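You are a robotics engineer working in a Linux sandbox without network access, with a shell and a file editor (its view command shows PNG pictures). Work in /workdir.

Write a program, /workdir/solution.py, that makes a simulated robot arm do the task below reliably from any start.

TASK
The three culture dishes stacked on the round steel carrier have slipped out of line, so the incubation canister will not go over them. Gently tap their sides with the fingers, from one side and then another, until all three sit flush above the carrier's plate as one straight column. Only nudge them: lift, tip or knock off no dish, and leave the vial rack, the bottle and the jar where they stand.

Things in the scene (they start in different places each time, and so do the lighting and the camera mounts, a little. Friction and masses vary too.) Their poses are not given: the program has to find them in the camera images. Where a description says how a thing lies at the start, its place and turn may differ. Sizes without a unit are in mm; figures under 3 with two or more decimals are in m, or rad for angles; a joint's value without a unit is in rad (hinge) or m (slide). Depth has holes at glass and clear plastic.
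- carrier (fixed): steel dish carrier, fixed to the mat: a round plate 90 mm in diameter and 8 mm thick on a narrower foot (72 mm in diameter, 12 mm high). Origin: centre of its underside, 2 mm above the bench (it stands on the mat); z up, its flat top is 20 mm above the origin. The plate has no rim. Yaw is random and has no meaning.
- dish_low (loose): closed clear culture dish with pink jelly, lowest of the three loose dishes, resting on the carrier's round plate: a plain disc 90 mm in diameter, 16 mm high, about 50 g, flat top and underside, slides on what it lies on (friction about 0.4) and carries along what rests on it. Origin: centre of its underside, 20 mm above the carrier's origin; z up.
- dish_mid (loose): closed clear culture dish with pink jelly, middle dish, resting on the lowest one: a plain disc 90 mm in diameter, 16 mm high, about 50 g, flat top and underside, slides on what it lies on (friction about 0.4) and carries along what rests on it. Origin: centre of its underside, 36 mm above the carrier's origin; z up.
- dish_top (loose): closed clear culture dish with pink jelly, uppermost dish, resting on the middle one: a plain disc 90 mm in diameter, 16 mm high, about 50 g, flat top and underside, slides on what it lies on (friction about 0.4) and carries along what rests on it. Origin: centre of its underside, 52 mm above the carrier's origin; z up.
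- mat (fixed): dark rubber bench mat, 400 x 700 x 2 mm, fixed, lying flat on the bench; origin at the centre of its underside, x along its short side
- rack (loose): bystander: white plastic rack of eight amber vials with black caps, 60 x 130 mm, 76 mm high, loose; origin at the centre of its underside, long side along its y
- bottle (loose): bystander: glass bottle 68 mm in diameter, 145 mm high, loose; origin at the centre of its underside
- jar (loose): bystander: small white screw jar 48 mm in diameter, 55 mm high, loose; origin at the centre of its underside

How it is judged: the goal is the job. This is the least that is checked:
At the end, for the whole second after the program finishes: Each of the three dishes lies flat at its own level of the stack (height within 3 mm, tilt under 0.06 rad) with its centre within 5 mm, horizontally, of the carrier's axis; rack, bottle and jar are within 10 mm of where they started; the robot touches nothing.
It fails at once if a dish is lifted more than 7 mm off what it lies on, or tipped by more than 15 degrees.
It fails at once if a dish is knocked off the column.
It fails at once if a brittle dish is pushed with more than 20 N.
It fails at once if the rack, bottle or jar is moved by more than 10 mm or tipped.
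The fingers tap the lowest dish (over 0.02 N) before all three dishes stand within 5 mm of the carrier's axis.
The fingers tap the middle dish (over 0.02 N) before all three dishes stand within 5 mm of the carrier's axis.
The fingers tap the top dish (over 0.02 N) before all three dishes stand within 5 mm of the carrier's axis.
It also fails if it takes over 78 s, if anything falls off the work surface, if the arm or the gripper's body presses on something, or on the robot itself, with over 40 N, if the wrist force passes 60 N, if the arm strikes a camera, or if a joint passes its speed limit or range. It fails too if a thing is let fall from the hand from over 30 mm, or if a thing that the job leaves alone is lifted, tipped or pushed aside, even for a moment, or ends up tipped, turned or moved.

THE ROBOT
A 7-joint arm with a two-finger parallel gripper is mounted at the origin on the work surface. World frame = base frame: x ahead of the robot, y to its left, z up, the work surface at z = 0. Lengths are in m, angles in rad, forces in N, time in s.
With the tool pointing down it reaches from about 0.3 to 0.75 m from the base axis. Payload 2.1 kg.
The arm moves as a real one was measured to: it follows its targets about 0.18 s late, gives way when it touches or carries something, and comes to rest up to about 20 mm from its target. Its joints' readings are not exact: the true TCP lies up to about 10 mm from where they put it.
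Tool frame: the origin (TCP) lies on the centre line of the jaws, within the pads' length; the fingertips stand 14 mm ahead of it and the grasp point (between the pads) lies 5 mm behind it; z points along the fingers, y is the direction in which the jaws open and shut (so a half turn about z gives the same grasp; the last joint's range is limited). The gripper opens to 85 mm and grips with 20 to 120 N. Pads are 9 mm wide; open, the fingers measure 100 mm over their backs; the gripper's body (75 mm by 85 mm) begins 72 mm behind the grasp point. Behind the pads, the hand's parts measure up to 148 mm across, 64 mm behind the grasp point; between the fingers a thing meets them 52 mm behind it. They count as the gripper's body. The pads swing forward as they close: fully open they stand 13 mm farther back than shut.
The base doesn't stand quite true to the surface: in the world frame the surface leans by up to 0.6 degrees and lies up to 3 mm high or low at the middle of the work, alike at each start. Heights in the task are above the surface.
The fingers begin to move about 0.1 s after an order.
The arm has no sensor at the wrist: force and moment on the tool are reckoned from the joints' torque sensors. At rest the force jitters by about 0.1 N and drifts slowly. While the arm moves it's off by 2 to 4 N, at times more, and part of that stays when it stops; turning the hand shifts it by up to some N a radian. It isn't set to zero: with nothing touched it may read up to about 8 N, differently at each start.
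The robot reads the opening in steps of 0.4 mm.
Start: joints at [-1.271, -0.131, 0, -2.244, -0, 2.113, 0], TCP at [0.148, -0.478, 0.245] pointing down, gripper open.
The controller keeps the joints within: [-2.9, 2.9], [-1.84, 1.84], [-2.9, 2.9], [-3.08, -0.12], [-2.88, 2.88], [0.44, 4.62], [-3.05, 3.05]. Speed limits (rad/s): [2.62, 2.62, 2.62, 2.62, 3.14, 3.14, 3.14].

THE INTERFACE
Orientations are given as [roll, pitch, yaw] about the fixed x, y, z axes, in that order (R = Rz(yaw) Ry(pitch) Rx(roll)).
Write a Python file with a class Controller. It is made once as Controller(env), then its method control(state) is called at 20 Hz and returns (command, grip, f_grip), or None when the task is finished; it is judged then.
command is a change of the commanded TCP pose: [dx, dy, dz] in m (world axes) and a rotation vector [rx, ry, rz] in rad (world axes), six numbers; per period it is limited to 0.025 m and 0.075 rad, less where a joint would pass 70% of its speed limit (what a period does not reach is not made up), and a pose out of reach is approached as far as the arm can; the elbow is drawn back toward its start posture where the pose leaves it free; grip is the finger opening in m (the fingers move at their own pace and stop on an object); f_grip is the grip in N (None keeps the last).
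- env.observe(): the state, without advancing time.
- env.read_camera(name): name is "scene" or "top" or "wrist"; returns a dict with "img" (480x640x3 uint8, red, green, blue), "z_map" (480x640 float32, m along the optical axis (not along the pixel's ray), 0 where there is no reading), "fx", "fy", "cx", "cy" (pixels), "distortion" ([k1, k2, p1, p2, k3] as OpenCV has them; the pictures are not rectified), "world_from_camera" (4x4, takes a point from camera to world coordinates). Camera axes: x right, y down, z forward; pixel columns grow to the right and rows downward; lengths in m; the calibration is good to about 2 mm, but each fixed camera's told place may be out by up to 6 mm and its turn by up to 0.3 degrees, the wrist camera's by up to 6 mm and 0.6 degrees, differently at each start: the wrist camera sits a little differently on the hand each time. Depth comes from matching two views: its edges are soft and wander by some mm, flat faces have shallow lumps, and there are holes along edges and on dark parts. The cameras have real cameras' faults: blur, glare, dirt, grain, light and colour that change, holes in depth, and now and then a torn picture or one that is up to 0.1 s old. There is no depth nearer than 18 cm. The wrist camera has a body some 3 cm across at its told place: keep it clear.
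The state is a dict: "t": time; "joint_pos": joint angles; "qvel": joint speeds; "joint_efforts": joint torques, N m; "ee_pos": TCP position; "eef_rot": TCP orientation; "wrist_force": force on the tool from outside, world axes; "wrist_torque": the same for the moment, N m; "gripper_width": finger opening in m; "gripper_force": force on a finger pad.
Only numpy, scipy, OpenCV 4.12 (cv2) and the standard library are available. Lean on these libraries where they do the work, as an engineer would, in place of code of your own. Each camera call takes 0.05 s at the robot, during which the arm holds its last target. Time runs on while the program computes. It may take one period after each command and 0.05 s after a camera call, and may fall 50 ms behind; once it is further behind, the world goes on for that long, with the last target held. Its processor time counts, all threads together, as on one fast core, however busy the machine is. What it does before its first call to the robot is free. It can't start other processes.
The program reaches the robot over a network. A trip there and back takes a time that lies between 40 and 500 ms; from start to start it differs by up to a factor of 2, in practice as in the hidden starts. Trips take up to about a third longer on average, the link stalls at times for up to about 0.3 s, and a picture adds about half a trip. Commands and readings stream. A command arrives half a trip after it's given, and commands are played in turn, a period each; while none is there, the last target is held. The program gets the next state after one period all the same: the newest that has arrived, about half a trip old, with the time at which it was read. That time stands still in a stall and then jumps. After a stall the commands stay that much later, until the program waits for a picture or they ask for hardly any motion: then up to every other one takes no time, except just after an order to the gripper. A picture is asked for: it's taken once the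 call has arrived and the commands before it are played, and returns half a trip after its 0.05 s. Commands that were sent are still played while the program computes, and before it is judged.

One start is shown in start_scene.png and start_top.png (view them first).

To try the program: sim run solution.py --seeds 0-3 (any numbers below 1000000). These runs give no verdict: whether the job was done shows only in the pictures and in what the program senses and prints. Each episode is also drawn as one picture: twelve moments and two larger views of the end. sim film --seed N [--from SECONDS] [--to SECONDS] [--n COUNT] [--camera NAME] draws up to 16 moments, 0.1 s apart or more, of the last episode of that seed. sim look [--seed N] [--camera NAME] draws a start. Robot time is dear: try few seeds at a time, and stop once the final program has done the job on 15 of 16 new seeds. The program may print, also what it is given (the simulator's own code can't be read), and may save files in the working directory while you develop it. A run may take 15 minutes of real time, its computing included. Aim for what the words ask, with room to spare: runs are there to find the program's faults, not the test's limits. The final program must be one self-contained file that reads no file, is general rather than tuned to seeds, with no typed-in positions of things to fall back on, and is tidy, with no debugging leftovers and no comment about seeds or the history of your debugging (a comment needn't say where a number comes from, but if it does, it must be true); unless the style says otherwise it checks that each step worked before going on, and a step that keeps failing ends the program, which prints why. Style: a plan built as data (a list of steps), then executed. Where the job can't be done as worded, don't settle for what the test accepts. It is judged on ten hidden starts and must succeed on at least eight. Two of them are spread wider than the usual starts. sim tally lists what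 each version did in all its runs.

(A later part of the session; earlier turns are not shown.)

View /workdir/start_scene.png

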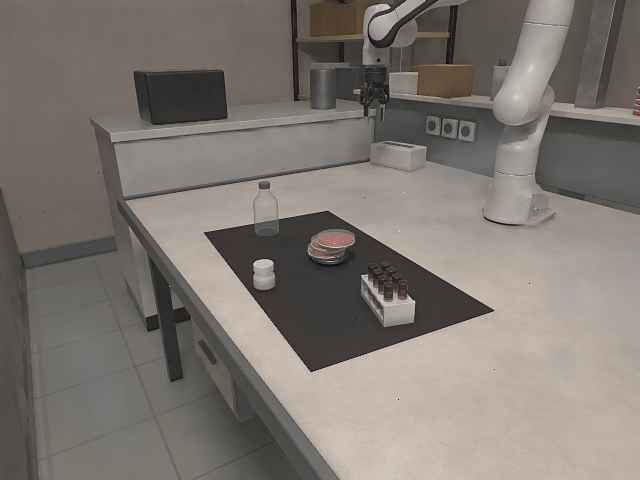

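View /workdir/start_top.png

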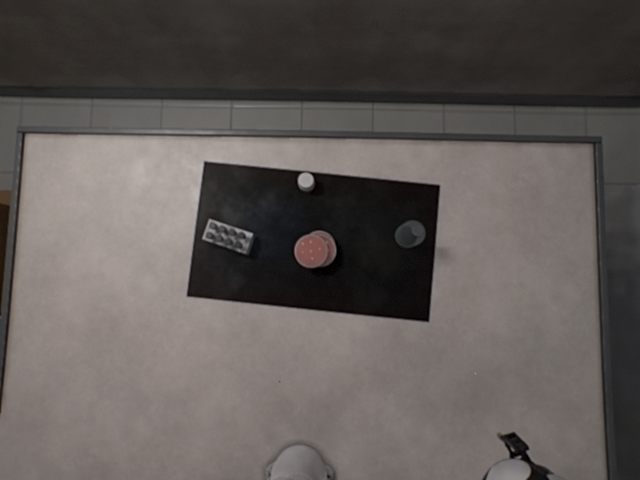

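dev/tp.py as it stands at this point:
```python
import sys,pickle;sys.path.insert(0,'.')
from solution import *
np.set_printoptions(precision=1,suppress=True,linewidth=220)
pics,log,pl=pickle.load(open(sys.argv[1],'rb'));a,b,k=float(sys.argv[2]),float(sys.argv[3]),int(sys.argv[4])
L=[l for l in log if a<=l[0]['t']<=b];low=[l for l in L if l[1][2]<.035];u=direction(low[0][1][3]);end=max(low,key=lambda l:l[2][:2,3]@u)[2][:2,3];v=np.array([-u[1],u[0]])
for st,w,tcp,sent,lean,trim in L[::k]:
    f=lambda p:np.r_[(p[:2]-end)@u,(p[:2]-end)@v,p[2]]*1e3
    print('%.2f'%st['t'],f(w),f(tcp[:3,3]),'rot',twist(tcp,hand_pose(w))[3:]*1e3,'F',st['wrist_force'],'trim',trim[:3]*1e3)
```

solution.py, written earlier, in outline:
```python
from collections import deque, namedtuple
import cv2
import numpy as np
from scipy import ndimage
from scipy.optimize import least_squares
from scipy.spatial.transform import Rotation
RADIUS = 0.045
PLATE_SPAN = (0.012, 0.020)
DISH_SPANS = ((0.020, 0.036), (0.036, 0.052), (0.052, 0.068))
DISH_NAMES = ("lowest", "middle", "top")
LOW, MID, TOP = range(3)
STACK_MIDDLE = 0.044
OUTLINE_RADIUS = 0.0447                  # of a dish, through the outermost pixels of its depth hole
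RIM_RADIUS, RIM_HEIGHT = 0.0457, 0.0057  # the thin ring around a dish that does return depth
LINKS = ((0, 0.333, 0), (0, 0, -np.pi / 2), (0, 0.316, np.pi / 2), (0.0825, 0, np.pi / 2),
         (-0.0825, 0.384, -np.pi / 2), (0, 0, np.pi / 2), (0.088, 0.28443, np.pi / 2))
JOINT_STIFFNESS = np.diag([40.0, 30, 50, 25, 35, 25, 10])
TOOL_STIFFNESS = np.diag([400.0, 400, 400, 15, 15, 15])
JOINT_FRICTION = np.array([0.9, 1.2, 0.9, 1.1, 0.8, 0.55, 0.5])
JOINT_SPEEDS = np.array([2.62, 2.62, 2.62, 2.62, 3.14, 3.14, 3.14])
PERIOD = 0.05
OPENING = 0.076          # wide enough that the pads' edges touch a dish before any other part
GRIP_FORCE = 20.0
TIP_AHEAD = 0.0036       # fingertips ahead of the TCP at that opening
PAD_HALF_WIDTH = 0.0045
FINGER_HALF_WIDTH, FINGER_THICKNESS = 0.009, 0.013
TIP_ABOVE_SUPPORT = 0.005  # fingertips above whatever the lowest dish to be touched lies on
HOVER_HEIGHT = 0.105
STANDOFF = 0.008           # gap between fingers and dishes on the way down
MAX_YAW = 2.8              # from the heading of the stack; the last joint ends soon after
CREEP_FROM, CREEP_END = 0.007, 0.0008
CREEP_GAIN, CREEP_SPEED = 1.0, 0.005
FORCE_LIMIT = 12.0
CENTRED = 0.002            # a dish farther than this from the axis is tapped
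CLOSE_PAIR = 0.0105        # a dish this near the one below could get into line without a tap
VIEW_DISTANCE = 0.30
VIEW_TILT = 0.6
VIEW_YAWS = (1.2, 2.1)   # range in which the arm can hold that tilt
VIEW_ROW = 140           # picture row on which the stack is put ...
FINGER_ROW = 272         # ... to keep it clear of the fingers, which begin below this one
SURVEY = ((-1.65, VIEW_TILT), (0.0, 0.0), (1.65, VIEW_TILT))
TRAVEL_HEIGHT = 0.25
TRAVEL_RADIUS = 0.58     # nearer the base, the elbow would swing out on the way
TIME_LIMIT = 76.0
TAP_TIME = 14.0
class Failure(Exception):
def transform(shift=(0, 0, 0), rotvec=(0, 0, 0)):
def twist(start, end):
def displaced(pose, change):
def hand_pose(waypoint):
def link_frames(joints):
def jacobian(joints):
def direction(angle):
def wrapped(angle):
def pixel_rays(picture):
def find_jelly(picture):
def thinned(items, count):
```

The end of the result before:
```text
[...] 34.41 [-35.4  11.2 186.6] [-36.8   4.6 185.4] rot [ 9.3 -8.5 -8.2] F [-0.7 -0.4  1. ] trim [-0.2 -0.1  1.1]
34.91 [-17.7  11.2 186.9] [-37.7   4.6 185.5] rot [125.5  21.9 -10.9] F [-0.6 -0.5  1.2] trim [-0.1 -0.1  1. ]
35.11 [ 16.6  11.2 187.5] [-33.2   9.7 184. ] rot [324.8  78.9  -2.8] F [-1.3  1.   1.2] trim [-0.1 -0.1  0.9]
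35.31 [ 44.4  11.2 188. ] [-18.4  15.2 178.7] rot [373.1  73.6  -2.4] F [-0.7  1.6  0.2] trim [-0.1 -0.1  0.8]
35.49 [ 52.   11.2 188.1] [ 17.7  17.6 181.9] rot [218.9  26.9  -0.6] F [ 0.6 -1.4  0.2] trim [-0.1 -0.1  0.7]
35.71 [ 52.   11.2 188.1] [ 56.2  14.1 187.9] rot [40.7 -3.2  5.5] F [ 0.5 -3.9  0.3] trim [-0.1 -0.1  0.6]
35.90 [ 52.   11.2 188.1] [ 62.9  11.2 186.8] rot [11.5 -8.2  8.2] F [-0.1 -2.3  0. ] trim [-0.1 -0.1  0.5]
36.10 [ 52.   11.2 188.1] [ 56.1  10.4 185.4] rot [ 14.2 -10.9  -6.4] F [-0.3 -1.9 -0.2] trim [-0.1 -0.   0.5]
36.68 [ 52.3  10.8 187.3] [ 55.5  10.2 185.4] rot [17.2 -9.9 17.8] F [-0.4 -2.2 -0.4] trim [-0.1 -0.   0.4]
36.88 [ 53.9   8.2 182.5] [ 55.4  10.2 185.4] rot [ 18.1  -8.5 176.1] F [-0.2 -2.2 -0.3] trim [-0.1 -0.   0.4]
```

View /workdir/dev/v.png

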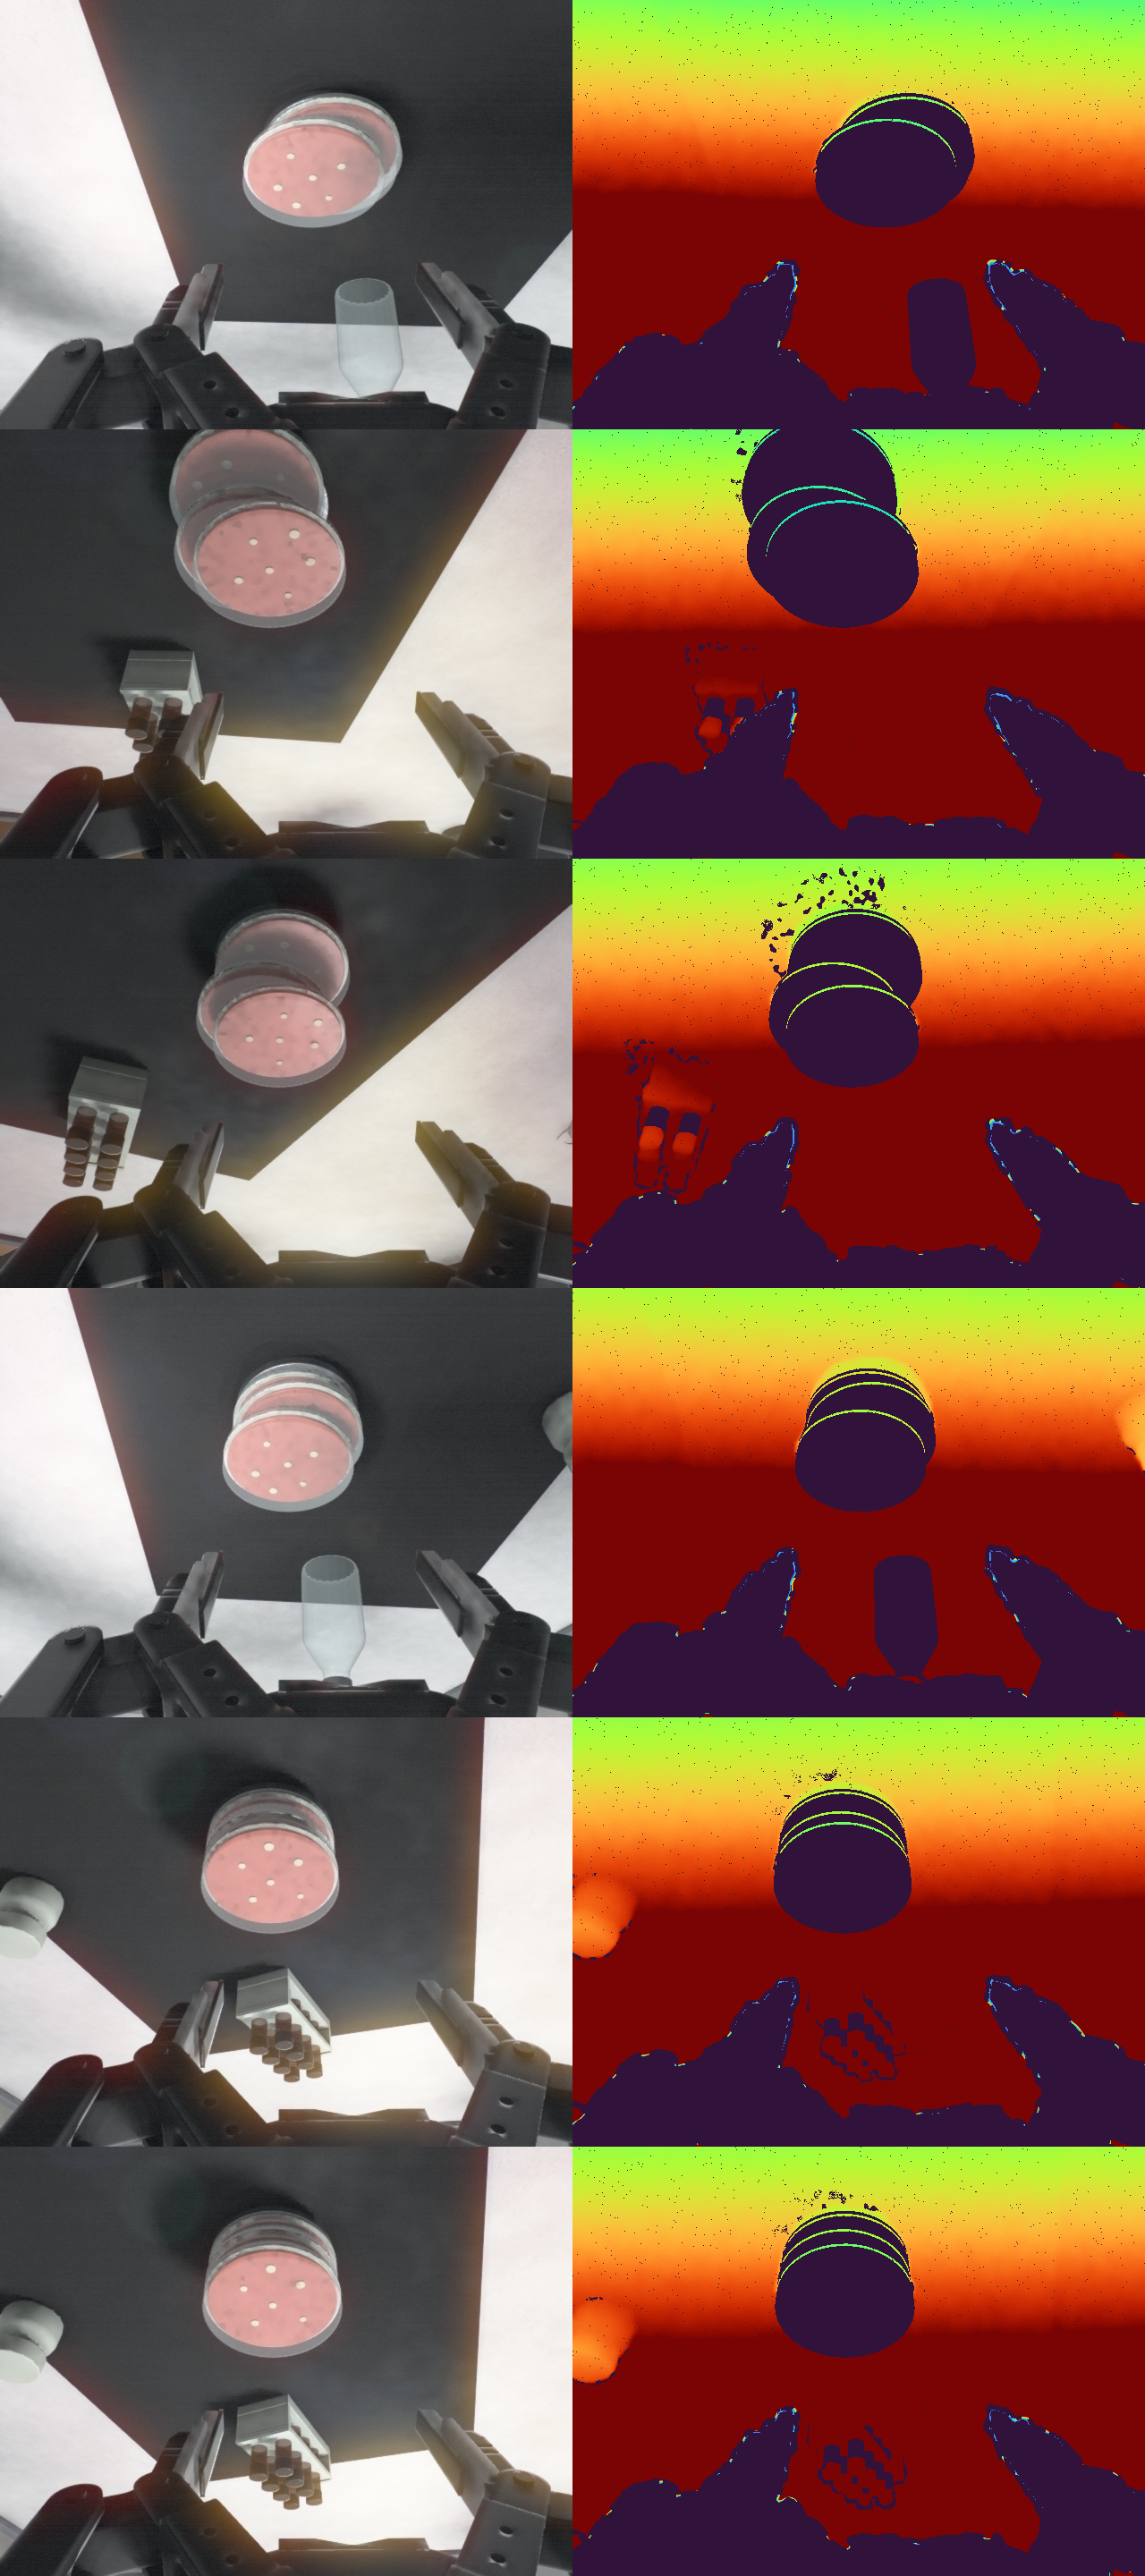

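```bash
cd /workdir; cat > dev/an.py <<'E'
import sys,pickle;sys.path.insert(0,'.')
from solution import *
import solution as S
np.set_printoptions(precision=2,suppress=True,linewidth=200)
def load(f,verbose=False):
    pics,log,pl=pickle.load(open(f,'rb'));sc=Scene(find_jelly(pics[0][1]));rays=pixel_rays(pics[1][1])
    W=[(p,k) for p,k in zip(pics,pl) if p[0]=='wrist' and k>0];hist=[]
    for k in sorted({k for _,k in W}):
        L=[]
        for p,kk in W:
            if kk==k: s=Sight(p[1],rays,p[2]['joint_pos'],sc.dishes.mean(0));s.pic=p[1];L.append(s)
        sc.looks.append(L);sc.update();hist.append((sc.errors.copy(),sc.axis.copy(),sc.dishes.copy()))
        for s in L: s.rel=sc.dishes-sc.dishes[2]
        if verbose: print('look',k,((sc.dishes-sc.axis)*1e3).ravel(),sc.unseen)
    return sc,hist,log,pics
def colour_plate(s,c):
    p=s.pic;g=cv2.GaussianBlur(p['img'].astype(np.float32),(0,0),.7).mean(2)
    a=np.linspace(0,2*np.pi,240,endpoint=False);u=np.c_[np.cos(a),np.sin(a)]
    def rim(c,z,r=.045):
        x=(np.c_[c+r*u,a*0+z]-s.origin)@s.rotation;return x[:,:2]/x[:,2:]*p['fx']+[p['cx'],p['cy']]
    sm=lambda im,p,o=1:ndimage.map_coordinates(im,p.T[::-1],order=o)
    fr=ndimage.binary_erosion(ndimage.binary_closing(p['z_map']>0)&ndimage.binary_opening(ndimage.binary_closing(p['z_map']>0),iterations=3),iterations=4)
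    vis=sm(fr,rim(c,.02),0)
    if vis.sum()<30: return None
    G=np.arange(-.003,.0031,.00025)
    Sc=np.array([[np.abs(ndimage.uniform_filter1d((sm(g,rim(c+[dx,dy],.02,.0446)[vis])-sm(g,rim(c+[dx,dy],.02,.0454)[vis])),5)).mean() for dy in G] for dx in G])
    return G[list(np.unravel_index(Sc.argmax(),Sc.shape))]*1e3,int(vis.sum()),round(float(Sc.max()),1)
if __name__=='__main__':
  for f in sys.argv[1:]:
    sc,hist,log,pics=load(f,True)
    low=[l for l in log if l[1][2]<.035]
    for e,ax,d in hist:
        out=[]
        for l in low[::len(low)//4]:
            q=l[0]['joint_pos'];v=[.028,0,-.015,1];out.append(((sc.tcp(q,e)@v)[:3]-np.r_[ax,0]-(sc.tcp(q)@v)[:3]+np.r_[sc.axis,0])*1e3)
        print('V error vs final',*out)
    for k,L in enumerate(sc.looks):
        for s in L:
            c,h=fit_plate([s],sc.axis);u=s.origin[:2]-sc.axis;u/=np.linalg.norm(u)
            z=s.pic['z_map'][:FINGER_ROW];g=cv2.blur(s.pic['img'],(3,3)).mean(2)[:FINGER_ROW]
            big=cv2.morphologyEx((z==0).astype(np.uint8),cv2.MORPH_OPEN,disc(10))>0;sp=(cv2.morphologyEx((z==0).astype(np.uint8),cv2.MORPH_OPEN,disc(1))>0)&~ndimage.binary_dilation(big,iterations=14)
            print(k,'u',u,'n',len(s.plate_edge),'held %.0f'%h,(c-sc.axis)*1e3,'along %.2f'%((c-sc.axis)@u*1e3),'colour',colour_plate(s,sc.axis),'dish grey',np.percentile(g[big],[.1,1,5]),'speck',sp.sum(),np.percentile(g[sp],[50,95]) if sp.any() else '','mat',np.median(g).round())
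E
OMP_NUM_THREADS=1 python3 dev/an.py dev/data/r_428_114.pkl
```

```text
look 1 [  9.55 -11.46   0.15  16.16 -11.63  10.45] []
look 2 [ -1.61  -1.56  -6.98  27.55 -19.31  23.53] []
look 3 [ -0.72  -4.15   0.73  -0.36  -3.65 -11.62] []
look 4 [-0.19 -0.01  1.73  3.57 -0.04  0.03] []
look 5 [-0.25 -0.79  0.36 -0.29 -0.85 -3.87] []
look 6 [-0.38 -0.87  0.43 -0.17 -0.36 -0.85] []
V error vs final [-0.09  0.43  1.05] [0.04 0.47 1.  ] [-0.11  0.66  1.08] [0.09 0.64 1.05] [0.04 0.57 1.05]
V error vs final [-0.33  0.37  0.22] [-0.36  0.33  0.26] [-0.35  0.33  0.26] [-0.38  0.34  0.26] [-0.36  0.32  0.27]
V error vs final [-0.18  0.03  0.04] [-0.2   0.02  0.07] [-0.2   0.03  0.07] [-0.19  0.01  0.08] [-0.21  0.02  0.08]
V error vs final [-0.06  0.09  0.06] [-0.08  0.07  0.08] [-0.06  0.05  0.07] [-0.09  0.08  0.07] [-0.08  0.06  0.08]
V error vs final [-0.04  0.02  0.01] [-0.05  0.03  0.02] [-0.06  0.04  0.02] [-0.04  0.02  0.03] [-0.05  0.03  0.03]
V error vs final [0. 0. 0.] [0. 0. 0.] [0. 0. 0.] [0. 0. 0.] [0. 0. 0.]
0 u [-0.29  0.96] n 75 held 7 [ 0.1  -0.61] along -0.61 colour None dish grey [113.46 125.67 136.  ] speck 125 [170.67 200.  ] mat 73.0
0 u [-0.97  0.25] n 0 held 0 [0. 0.] along 0.00 colour None dish grey [135.33 160.15 178.  ] speck 5 [162.67 185.53] mat 84.0
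0 u [ 0.26 -0.96] n 9 held 0 [0. 0.] along 0.00 colour None dish grey [73.67 82.   91.33] speck 229 [30.33 33.  ] mat 63.0
1 u [ 0.65 -0.76] n 81 held 16 [0.33 0.18] along 0.07 colour None dish grey [67.67 70.67 86.33] speck 1463 [28.   32.67] mat 55.0
1 u [ 0.63 -0.78] n 0 held 0 [0. 0.] along 0.00 colour None dish grey [103.   114.33 122.  ] speck 0  mat 64.0
2 u [-0.29  0.96] n 179 held 56 [-0.28  0.21] along 0.28 colour (array([-0.75,  0.25]), 75, 34.3) dish grey [118.67 129.33 143.67] speck 367 [146.33 212.33] mat 74.0
2 u [-0.3   0.96] n 1 held 0 [0. 0.] along 0.00 colour None dish grey [117.73 137.33 164.  ] speck 104 [222.17 228.85] mat 70.0
3 u [-0.14 -0.99] n 120 held 27 [-0.07  0.  ] along 0.01 colour None dish grey [ 81.13 102.33 131.67] speck 2041 [113.   192.33] mat 68.0
3 u [-0.31 -0.95] n 0 held 0 [0. 0.] along 0.00 colour None dish grey [106.33 126.33 160.33] speck 0  mat 68.0
4 u [0.26 0.97] n 139 held 37 [-0.32 -0.02] along -0.10 colour None dish grey [ 77.67  85.33 115.  ] speck 1231 [128.33 188.33] mat 63.0
4 u [0.34 0.94] n 0 held 0 [0. 0.] along 0.00 colour None dish grey [113.33 127.33 162.33] speck 0  mat 68.0
5 u [-0.13 -0.99] n 71 held 7 [-0.02  0.11] along -0.11 colour None dish grey [111.67 121.33 137.33] speck 2726 [ 99.33 175.67] mat 68.0
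5 u [-0.31 -0.95] n 0 held 0 [0. 0.] along 0.00 colour None dish grey [107.33 124.   156.67] speck 10 [171.   192.22] mat 68.0
```

```bash
cd /workdir; for r in "13 18.3" "39.5 44" "52.5 57" "65.5 71.5"; do python3 dev/tp.py dev/data/r_428_114.pkl $r 5 | cut -c1-200; echo; done
```

```text
13.06 [-32.4  -1.   28.6] [-32.4   2.   24.9] rot [ 0.6 -1.2 -5. ] F [-5.5  2.6  0.5] trim [3.5 0.6 1.6]
13.28 [-32.4  -1.   28.6] [-31.8   1.3  24.8] rot [-1.8 -0.6 -5.4] F [-5.4  2.7  0.6] trim [4.  0.9 2.5]
13.56 [-32.4  -1.   28.6] [-31.2   0.9  24.6] rot [-4.3 -0.7 -5.4] F [-5.3  2.6  0.6] trim [4.7 1.1 3.7]
13.78 [-32.4  -1.   28.6] [-30.9   0.7  24.6] rot [-6.  -1.  -5.1] F [-5.3  2.7  0.3] trim [5.2 1.1 4.7]
14.05 [-32.4  -1.   28.6] [-30.5   0.5  24.4] rot [-7.8 -1.4 -4.9] F [-5.2  2.8  0.2] trim [5.9 1.  5.9]
14.31 [-32.4  -1.   28.6] [-30.4   0.   24.6] rot [-9.3 -1.  -4.7] F [-5.3  2.8  0.2] trim [6.6 0.8 7. ]
14.56 [-32.4  -1.   28.6] [-30.8  -1.1  25.2] rot [-10.8   0.8  -4.5] F [-5.7  3.  -0.3] trim [6.9 0.4 8. ]
14.81 [-30.3  -1.   28.6] [-31.5  -2.   25.8] rot [-11.    2.6  -5.8] F [-5.6  2.9 -0.4] trim [6.9 0.2 8.8]
15.06 [-23.5  -1.   28.6] [-32.   -2.4  26.3] rot [-6.8  3.9 -4.8] F [-5.8  2.9 -0.8] trim [ 6.6 -0.   9.5]
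15.31 [-16.   -1.   28.6] [-29.6  -7.1  30.6] rot [ 3.3 13.2  5.7] F [-5.7  2.8 -1.3] trim [ 5.8 -0.7  9.5]
15.53 [-9.2 -1.  28.6] [-24.9  -8.6  32. ] rot [ 7.5 14.7  1.7] F [-5.   2.3 -1.2] trim [ 4.8 -1.7  8.7]
15.81 [-6.8 -1.  28.6] [-17.6  -6.6  31.5] rot [ 7.1  9.4 -0.4] F [-5.1  2.2 -1.1] trim [ 3.6 -2.9  7.7]
16.06 [-5.6 -1.  28.6] [-12.6  -4.8  31. ] rot [ 6.1  5.1 -1.5] F [-6.   1.8 -1. ] trim [ 2.6 -3.7  6.9]
16.30 [-4.3 -1.  28.6] [-10.3  -3.   29.9] rot [ 6.1  1.2 -2.6] F [-6.1  2.4 -0.8] trim [ 1.8 -3.9  6.4]
16.56 [-3.1 -1.  28.6] [-8.9 -2.2 29.4] rot [ 6.1 -0.6 -2.7] F [-5.6  1.9 -1. ] trim [ 1.  -3.6  6.1]
16.81 [-1.8 -1.  28.6] [-7.2 -1.7 29.4] rot [ 5.7 -1.8 -2.8] F [-5.9  1.7 -0.3] trim [ 0.4 -3.3  5.9]
17.06 [-0.6 -1.  28.6] [-5.  -1.1 29.3] rot [ 5.2 -3.2 -2.8] F [-5.8  1.6 -0.2] trim [ 0.1 -3.   5.6]
17.31 [ 0.3 -1.  28.6] [-2.9 -0.6 29.3] rot [ 4.7 -4.5 -2.7] F [-5.7  2.  -0.3] trim [-0.  -2.9  5.4]
17.52 [ 0.8 -1.  28.6] [-1.5 -0.3 29.3] rot [ 4.4 -5.4 -2.5] F [-5.4  1.8 -0.3] trim [ 0.1 -2.8  5.3]
17.81 [-2.  -1.  28.6] [-0.2  0.  29.2] rot [ 4.1 -5.9 -2.3] F [-5.6  2.2 -0.1] trim [ 0.1 -2.4  4.6]
18.06 [-10.8  -1.   29.6] [-0.2  0.2 29.2] rot [ 3.8 -5.4 -1.6] F [-5.7  3.1 -0.5] trim [ 0.1 -2.1  3.9]

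39.53 [-29.9  -0.   95.8] [-31.5   0.8 105.8] rot [ 3.6 -6.3  9.1] F [-2.1  5.   0.1] trim [0.5 0.5 0.9]
39.76 [-29.9  -0.   74.6] [-31.4   1.2 105.4] rot [ 3.6 -6.5 -4.4] F [-2.1  5.1 -0.1] trim [0.9 0.8 0.9]
40.03 [-29.9  -0.   53.3] [-29.9   1.1 100.4] rot [-5.1 -2.1 -3.6] F [-1.9  4.6  0.1] trim [1.3 0.9 0.9]
40.28 [-29.9  -0.   37.5] [-29.9   0.9  81.3] rot [-7.8  1.  -2.9] F [-3.1  5.  -0.6] trim [1.6 0.7 0.9]
40.53 [-29.9  -0.   30.1] [-29.9   0.5  58.6] rot [-6.4  0.6 -1.6] F [-2.3  5.1 -0.3] trim [2.  0.4 0.9]
40.78 [-29.9  -0.   28.6] [-30.3   0.3  39.4] rot [-1.7 -0.2 -0. ] F [-1.8  5.2 -0.8] trim [2.2 0.2 0.9]
41.03 [-29.9  -0.   28.6] [-30.6   0.8  28.6] rot [ 2.7 -1.4 -2.1] F [-1.1  4.7 -0.5] trim [2.5 0.2 0.9]
41.28 [-26.8  -0.   28.6] [-29.9   1.2  25.7] rot [ 3.  -1.5 -4.2] F [-1.2  4.8  0. ] trim [2.9 0.2 1.5]
41.46 [-20.   -0.   28.6] [-29.3   1.3  25.7] rot [ 2.2 -1.  -4.9] F [-1.6  4.6  0.2] trim [3.1 0.1 2.1]
41.78 [-12.9  -0.   28.6] [-26.8   2.1  25.8] rot [ 0.8 -0.7 -4. ] F [-1.9  4.   0.4] trim [ 3.6 -0.1  3.1]
42.03 [-7.8 -0.  28.6] [-18.6   0.4  27.1] rot [-0.9  4.6 -2.4] F [-1.8  4.9 -0.5] trim [ 4.  -0.2  3.7]
42.25 [-6.5 -0.  28.6] [-12.3  -0.4  27.8] rot [-2.   4.9 -1. ] F [-2.4  4.1 -0.3] trim [ 3.9 -0.2  3.9]
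42.52 [-5.2 -0.  28.6] [-5.6 -0.7 28.1] rot [-3.   3.8  0.8] F [-2.1  4.6 -0.9] trim [ 3.7 -0.1  4.1]
42.78 [-4.4 -0.  28.6] [-3.2 -0.8 28.2] rot [-3.4  2.   2.1] F [-2.6  3.7 -1.3] trim [ 3.5 -0.3  4.2]
43.03 [-3.8 -0.  28.6] [-2.1 -0.6 28.3] rot [-3.9  0.5  3.2] F [-2.8  3.9 -1.3] trim [ 3.2 -0.6  4.3]
43.27 [-4.4 -0.  28.6] [-0.8 -0.3 28.4] rot [-4.3 -0.4  3.6] F [-3.   4.1 -1.2] trim [ 2.8 -0.8  4.1]
43.52 [-11.1  -0.   29.6] [-0.2 -0.1 28.4] rot [-4.7 -1.   3.8] F [-2.5  4.1 -1.5] trim [ 2.4 -0.7  3.5]
43.77 [-15.2  -0.   50.4] [-0.1 -0.1 28.4] rot [-5.2 -1.2  4.3] F [-2.6  4.6 -1.2] trim [ 2.1 -0.6  3. ]

52.50 [-21.3  -0.2  87.3] [-19.1  -3.6 103.3] rot [  4.5 -14.4  -7.2] F [-2.2 -3.1 -0.4] trim [1.8 0.2 0.5]
52.73 [-21.3  -0.2  66.1] [-21.3  -1.5  97.3] rot [ 0.3 -3.6 -1.7] F [-2.4 -2.8  0.4] trim [2.4 0.1 0.6]
52.99 [-21.3  -0.2  45.9] [-20.8  -0.3  75.2] rot [-1.1  0.1  2.8] F [-2.6 -2.5 -0.2] trim [ 2.6 -0.   0.6]
53.24 [-21.3  -0.2  33.7] [-20.4   0.4  52.7] rot [-0.8 -0.1  4.6] F [-2.2 -2.3 -0.4] trim [2.8 0.1 0.6]
53.49 [-21.3  -0.2  28.8] [-20.5   0.1  35.1] rot [ 0.4 -0.9  5.2] F [-2.9 -2.5 -0. ] trim [2.8 0.2 0.6]
53.73 [-21.1  -0.2  28.6] [-21.   -0.8  26.6] rot [ 0.8 -1.4  3.7] F [-3.1 -2.8 -0.2] trim [3.  0.3 0.7]
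53.99 [-17.   -0.2  28.6] [-21.3  -1.   24.8] rot [ 1.2 -0.7  2.6] F [-3.2 -3.1 -0. ] trim [3.2 0.2 1.7]
54.24 [-10.   -0.2  28.6] [-20.7   0.1  24.9] rot [1.4 0.8 4.6] F [-3.5 -2.8 -0.4] trim [3.2 0.1 2.8]
54.48 [-6.9 -0.2 28.6] [-16.8   2.1  24.8] rot [ 3.   2.  11.5] F [-3.1 -2.6 -0.7] trim [2.8 0.3 3.8]
54.74 [-5.6 -0.2 28.6] [-10.2   2.3  25.7] rot [ 5.5  2.1 12.4] F [-2.2 -3.  -1.4] trim [2.2 0.6 4.7]
54.99 [-4.4 -0.2 28.6] [-7.5  1.6 27.2] rot [5.8 2.8 8.8] F [-2.1 -2.4 -1.5] trim [1.6 0.9 5.3]
55.24 [-3.1 -0.2 28.6] [-6.4  0.9 28. ] rot [4.  2.6 5.2] F [-2.1 -1.8 -1.9] trim [1.3 1.1 5.5]
55.49 [-1.9 -0.2 28.6] [-5.4  0.2 28.4] rot [2.  1.8 2.5] F [-2.  -1.7 -1.9] trim [1.1 1.1 5.6]
55.74 [-0.8 -0.2 28.6] [-3.9 -0.1 28.5] rot [0.9 0.6 0.7] F [-1.8 -1.5 -1.5] trim [1.  1.1 5.6]
55.97 [ 0.  -0.2 28.6] [-2.6 -0.3 28.5] rot [ 0.5 -0.3 -0.1] F [-2.  -1.3 -1.6] trim [1.  1.1 5.6]
56.23 [ 0.5 -0.2 28.6] [-1.4 -0.2 28.6] rot [ 0.1 -0.3 -0.7] F [-1.9 -1.1 -1.4] trim [1.  1.1 5.6]
56.49 [ 0.5 -0.2 28.6] [-0.6 -0.1 28.6] rot [-0.3 -0.2 -0.7] F [-1.9 -1.1 -1.5] trim [1.  1.1 5.4]
56.74 [-5.1 -0.2 28.6] [-0.1 -0.  28.6] rot [-0.4 -0.  -0.5] F [-1.8 -0.9 -1.7] trim [0.9 0.9 4.7]
56.99 [-13.2  -0.2  34.8] [-0.3 -0.2 28.6] rot [-0.4  0.  -1.2] F [-2.  -2.  -1.6] trim [0.7 0.8 4. ]

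65.50 [-20.6   0.1  61.9] [-20.    1.2  94.2] rot [-9.  -0.9  0.1] F [-2.4  5.1  0.6] trim [1.2 1.2 0.3]
65.74 [-20.6   0.1  42.8] [-20.4   1.1  72.8] rot [-8.4  0.   2.6] F [-2.6  5.1  0.2] trim [1.5 0.9 0.3]
65.98 [-20.6   0.1  32.3] [-20.7   0.8  51.5] rot [-3.4 -0.3  4. ] F [-2.6  3.6 -0.9] trim [1.8 0.6 0.3]
66.26 [-20.6   0.1  28.6] [-20.5   1.3  33.3] rot [ 2.8 -1.6  2.4] F [-1.9  4.  -0.7] trim [2.2 0.4 0.3]
66.50 [-20.    0.1  28.6] [-19.6   1.9  26.1] rot [ 4.4 -2.1 -0.3] F [-2.8  3.9 -0.3] trim [2.6 0.1 0.5]
66.75 [-14.9   0.1  28.6] [-19.1   2.   24.9] rot [ 3.5 -1.6 -0.8] F [-2.7  4.2 -0.3] trim [3.1 0.  1.5]
67.01 [-8.3  0.1 28.6] [-16.7   2.1  25.2] rot [ 2.4 -0.8 -5.5] F [-3.2  3.7 -0.5] trim [ 3.7 -0.1  2.6]
67.26 [-6.   0.1 28.6] [-9.1 -0.7 27. ] rot [ 0.3  5.1 -9.3] F [-3.   3.7 -0.3] trim [ 3.8 -0.1  3.2]
67.51 [-4.8  0.1 28.6] [-3.7 -1.4 27.8] rot [-0.8  4.6 -8.8] F [-3.3  3.4 -0.7] trim [ 3.4 -0.1  3.4]
67.76 [-3.9  0.1 28.6] [-2.5 -1.1 27.9] rot [-1.4  2.8 -6. ] F [-3.3  3.5 -0.8] trim [ 3.  -0.4  3.6]
68.01 [-3.2  0.1 28.6] [-1.7 -0.8 28. ] rot [-2.1  1.5 -3. ] F [-2.9  3.4 -1. ] trim [ 2.6 -0.7  3.8]
68.26 [-2.7  0.1 28.6] [-1.  -0.5 28. ] rot [-2.6  0.6 -1.1] F [-2.8  3.6 -1. ] trim [ 2.3 -1.1  4. ]
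68.51 [-2.3  0.1 28.6] [-0.5 -0.2 28.1] rot [-3.2  0.   0.3] F [-2.6  3.6 -1. ] trim [ 2.1 -1.6  4.1]
68.74 [-2.   0.1 28.6] [-0.3 -0.1 28.1] rot [-3.6 -0.4  1.2] F [-2.6  3.5 -0.9] trim [ 2.  -2.   4.2]
68.99 [-1.8  0.1 28.6] [-0.2 -0.1 28.1] rot [-4.  -0.6  2. ] F [-2.8  3.4 -0.9] trim [ 1.8 -2.4  4.4]
69.25 [-1.6  0.1 28.6] [-0.1 -0.  28.1] rot [-4.4 -0.7  2.7] F [-2.8  3.2 -0.5] trim [ 1.7 -2.9  4.5]
69.47 [-1.3  0.1 28.6] [-0.1 -0.  28.1] rot [-4.7 -0.8  3.1] F [-2.8  3.1 -0.5] trim [ 1.6 -3.2  4.7]
69.76 [-1.1  0.1 28.6] [-0.1 -0.  28.1] rot [-5.  -0.9  3.6] F [-2.8  3.  -0.7] trim [ 1.5 -3.5  4.9]
70.00 [-0.9  0.1 28.6] [-0.1 -0.  28.1] rot [-4.3 -0.9  3.2] F [-2.7  3.  -0.6] trim [ 1.5 -3.7  5. ]
70.26 [-0.7  0.1 28.6] [-0.1  0.  28.1] rot [-2.9 -0.9  2.1] F [-2.6  3.  -0.7] trim [ 1.4 -3.9  5.1]
70.51 [-0.5  0.1 28.6] [-0.1 -0.  28.1] rot [-1.8 -0.8  1.4] F [-2.7  3.  -0.8] trim [ 1.4 -4.1  5.3]
70.75 [-2.1  0.1 28.6] [-0.   0.  28.1] rot [-1.2 -0.7  0.8] F [-2.7  2.9 -1. ] trim [ 1.2 -3.8  4.9]
70.99 [-10.    0.1  29.6] [-0.1 -0.  28.1] rot [-1.  -0.7  0.9] F [-2.7  3.6 -0.8] trim [ 1.  -3.2  4.2]
71.24 [-14.2   0.1  50.4] [-6.8 -1.9 28. ] rot [-1.2 -1.3 14.4] F [-2.7  4.2 -1.5] trim [ 0.9 -2.8  3.6]
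```

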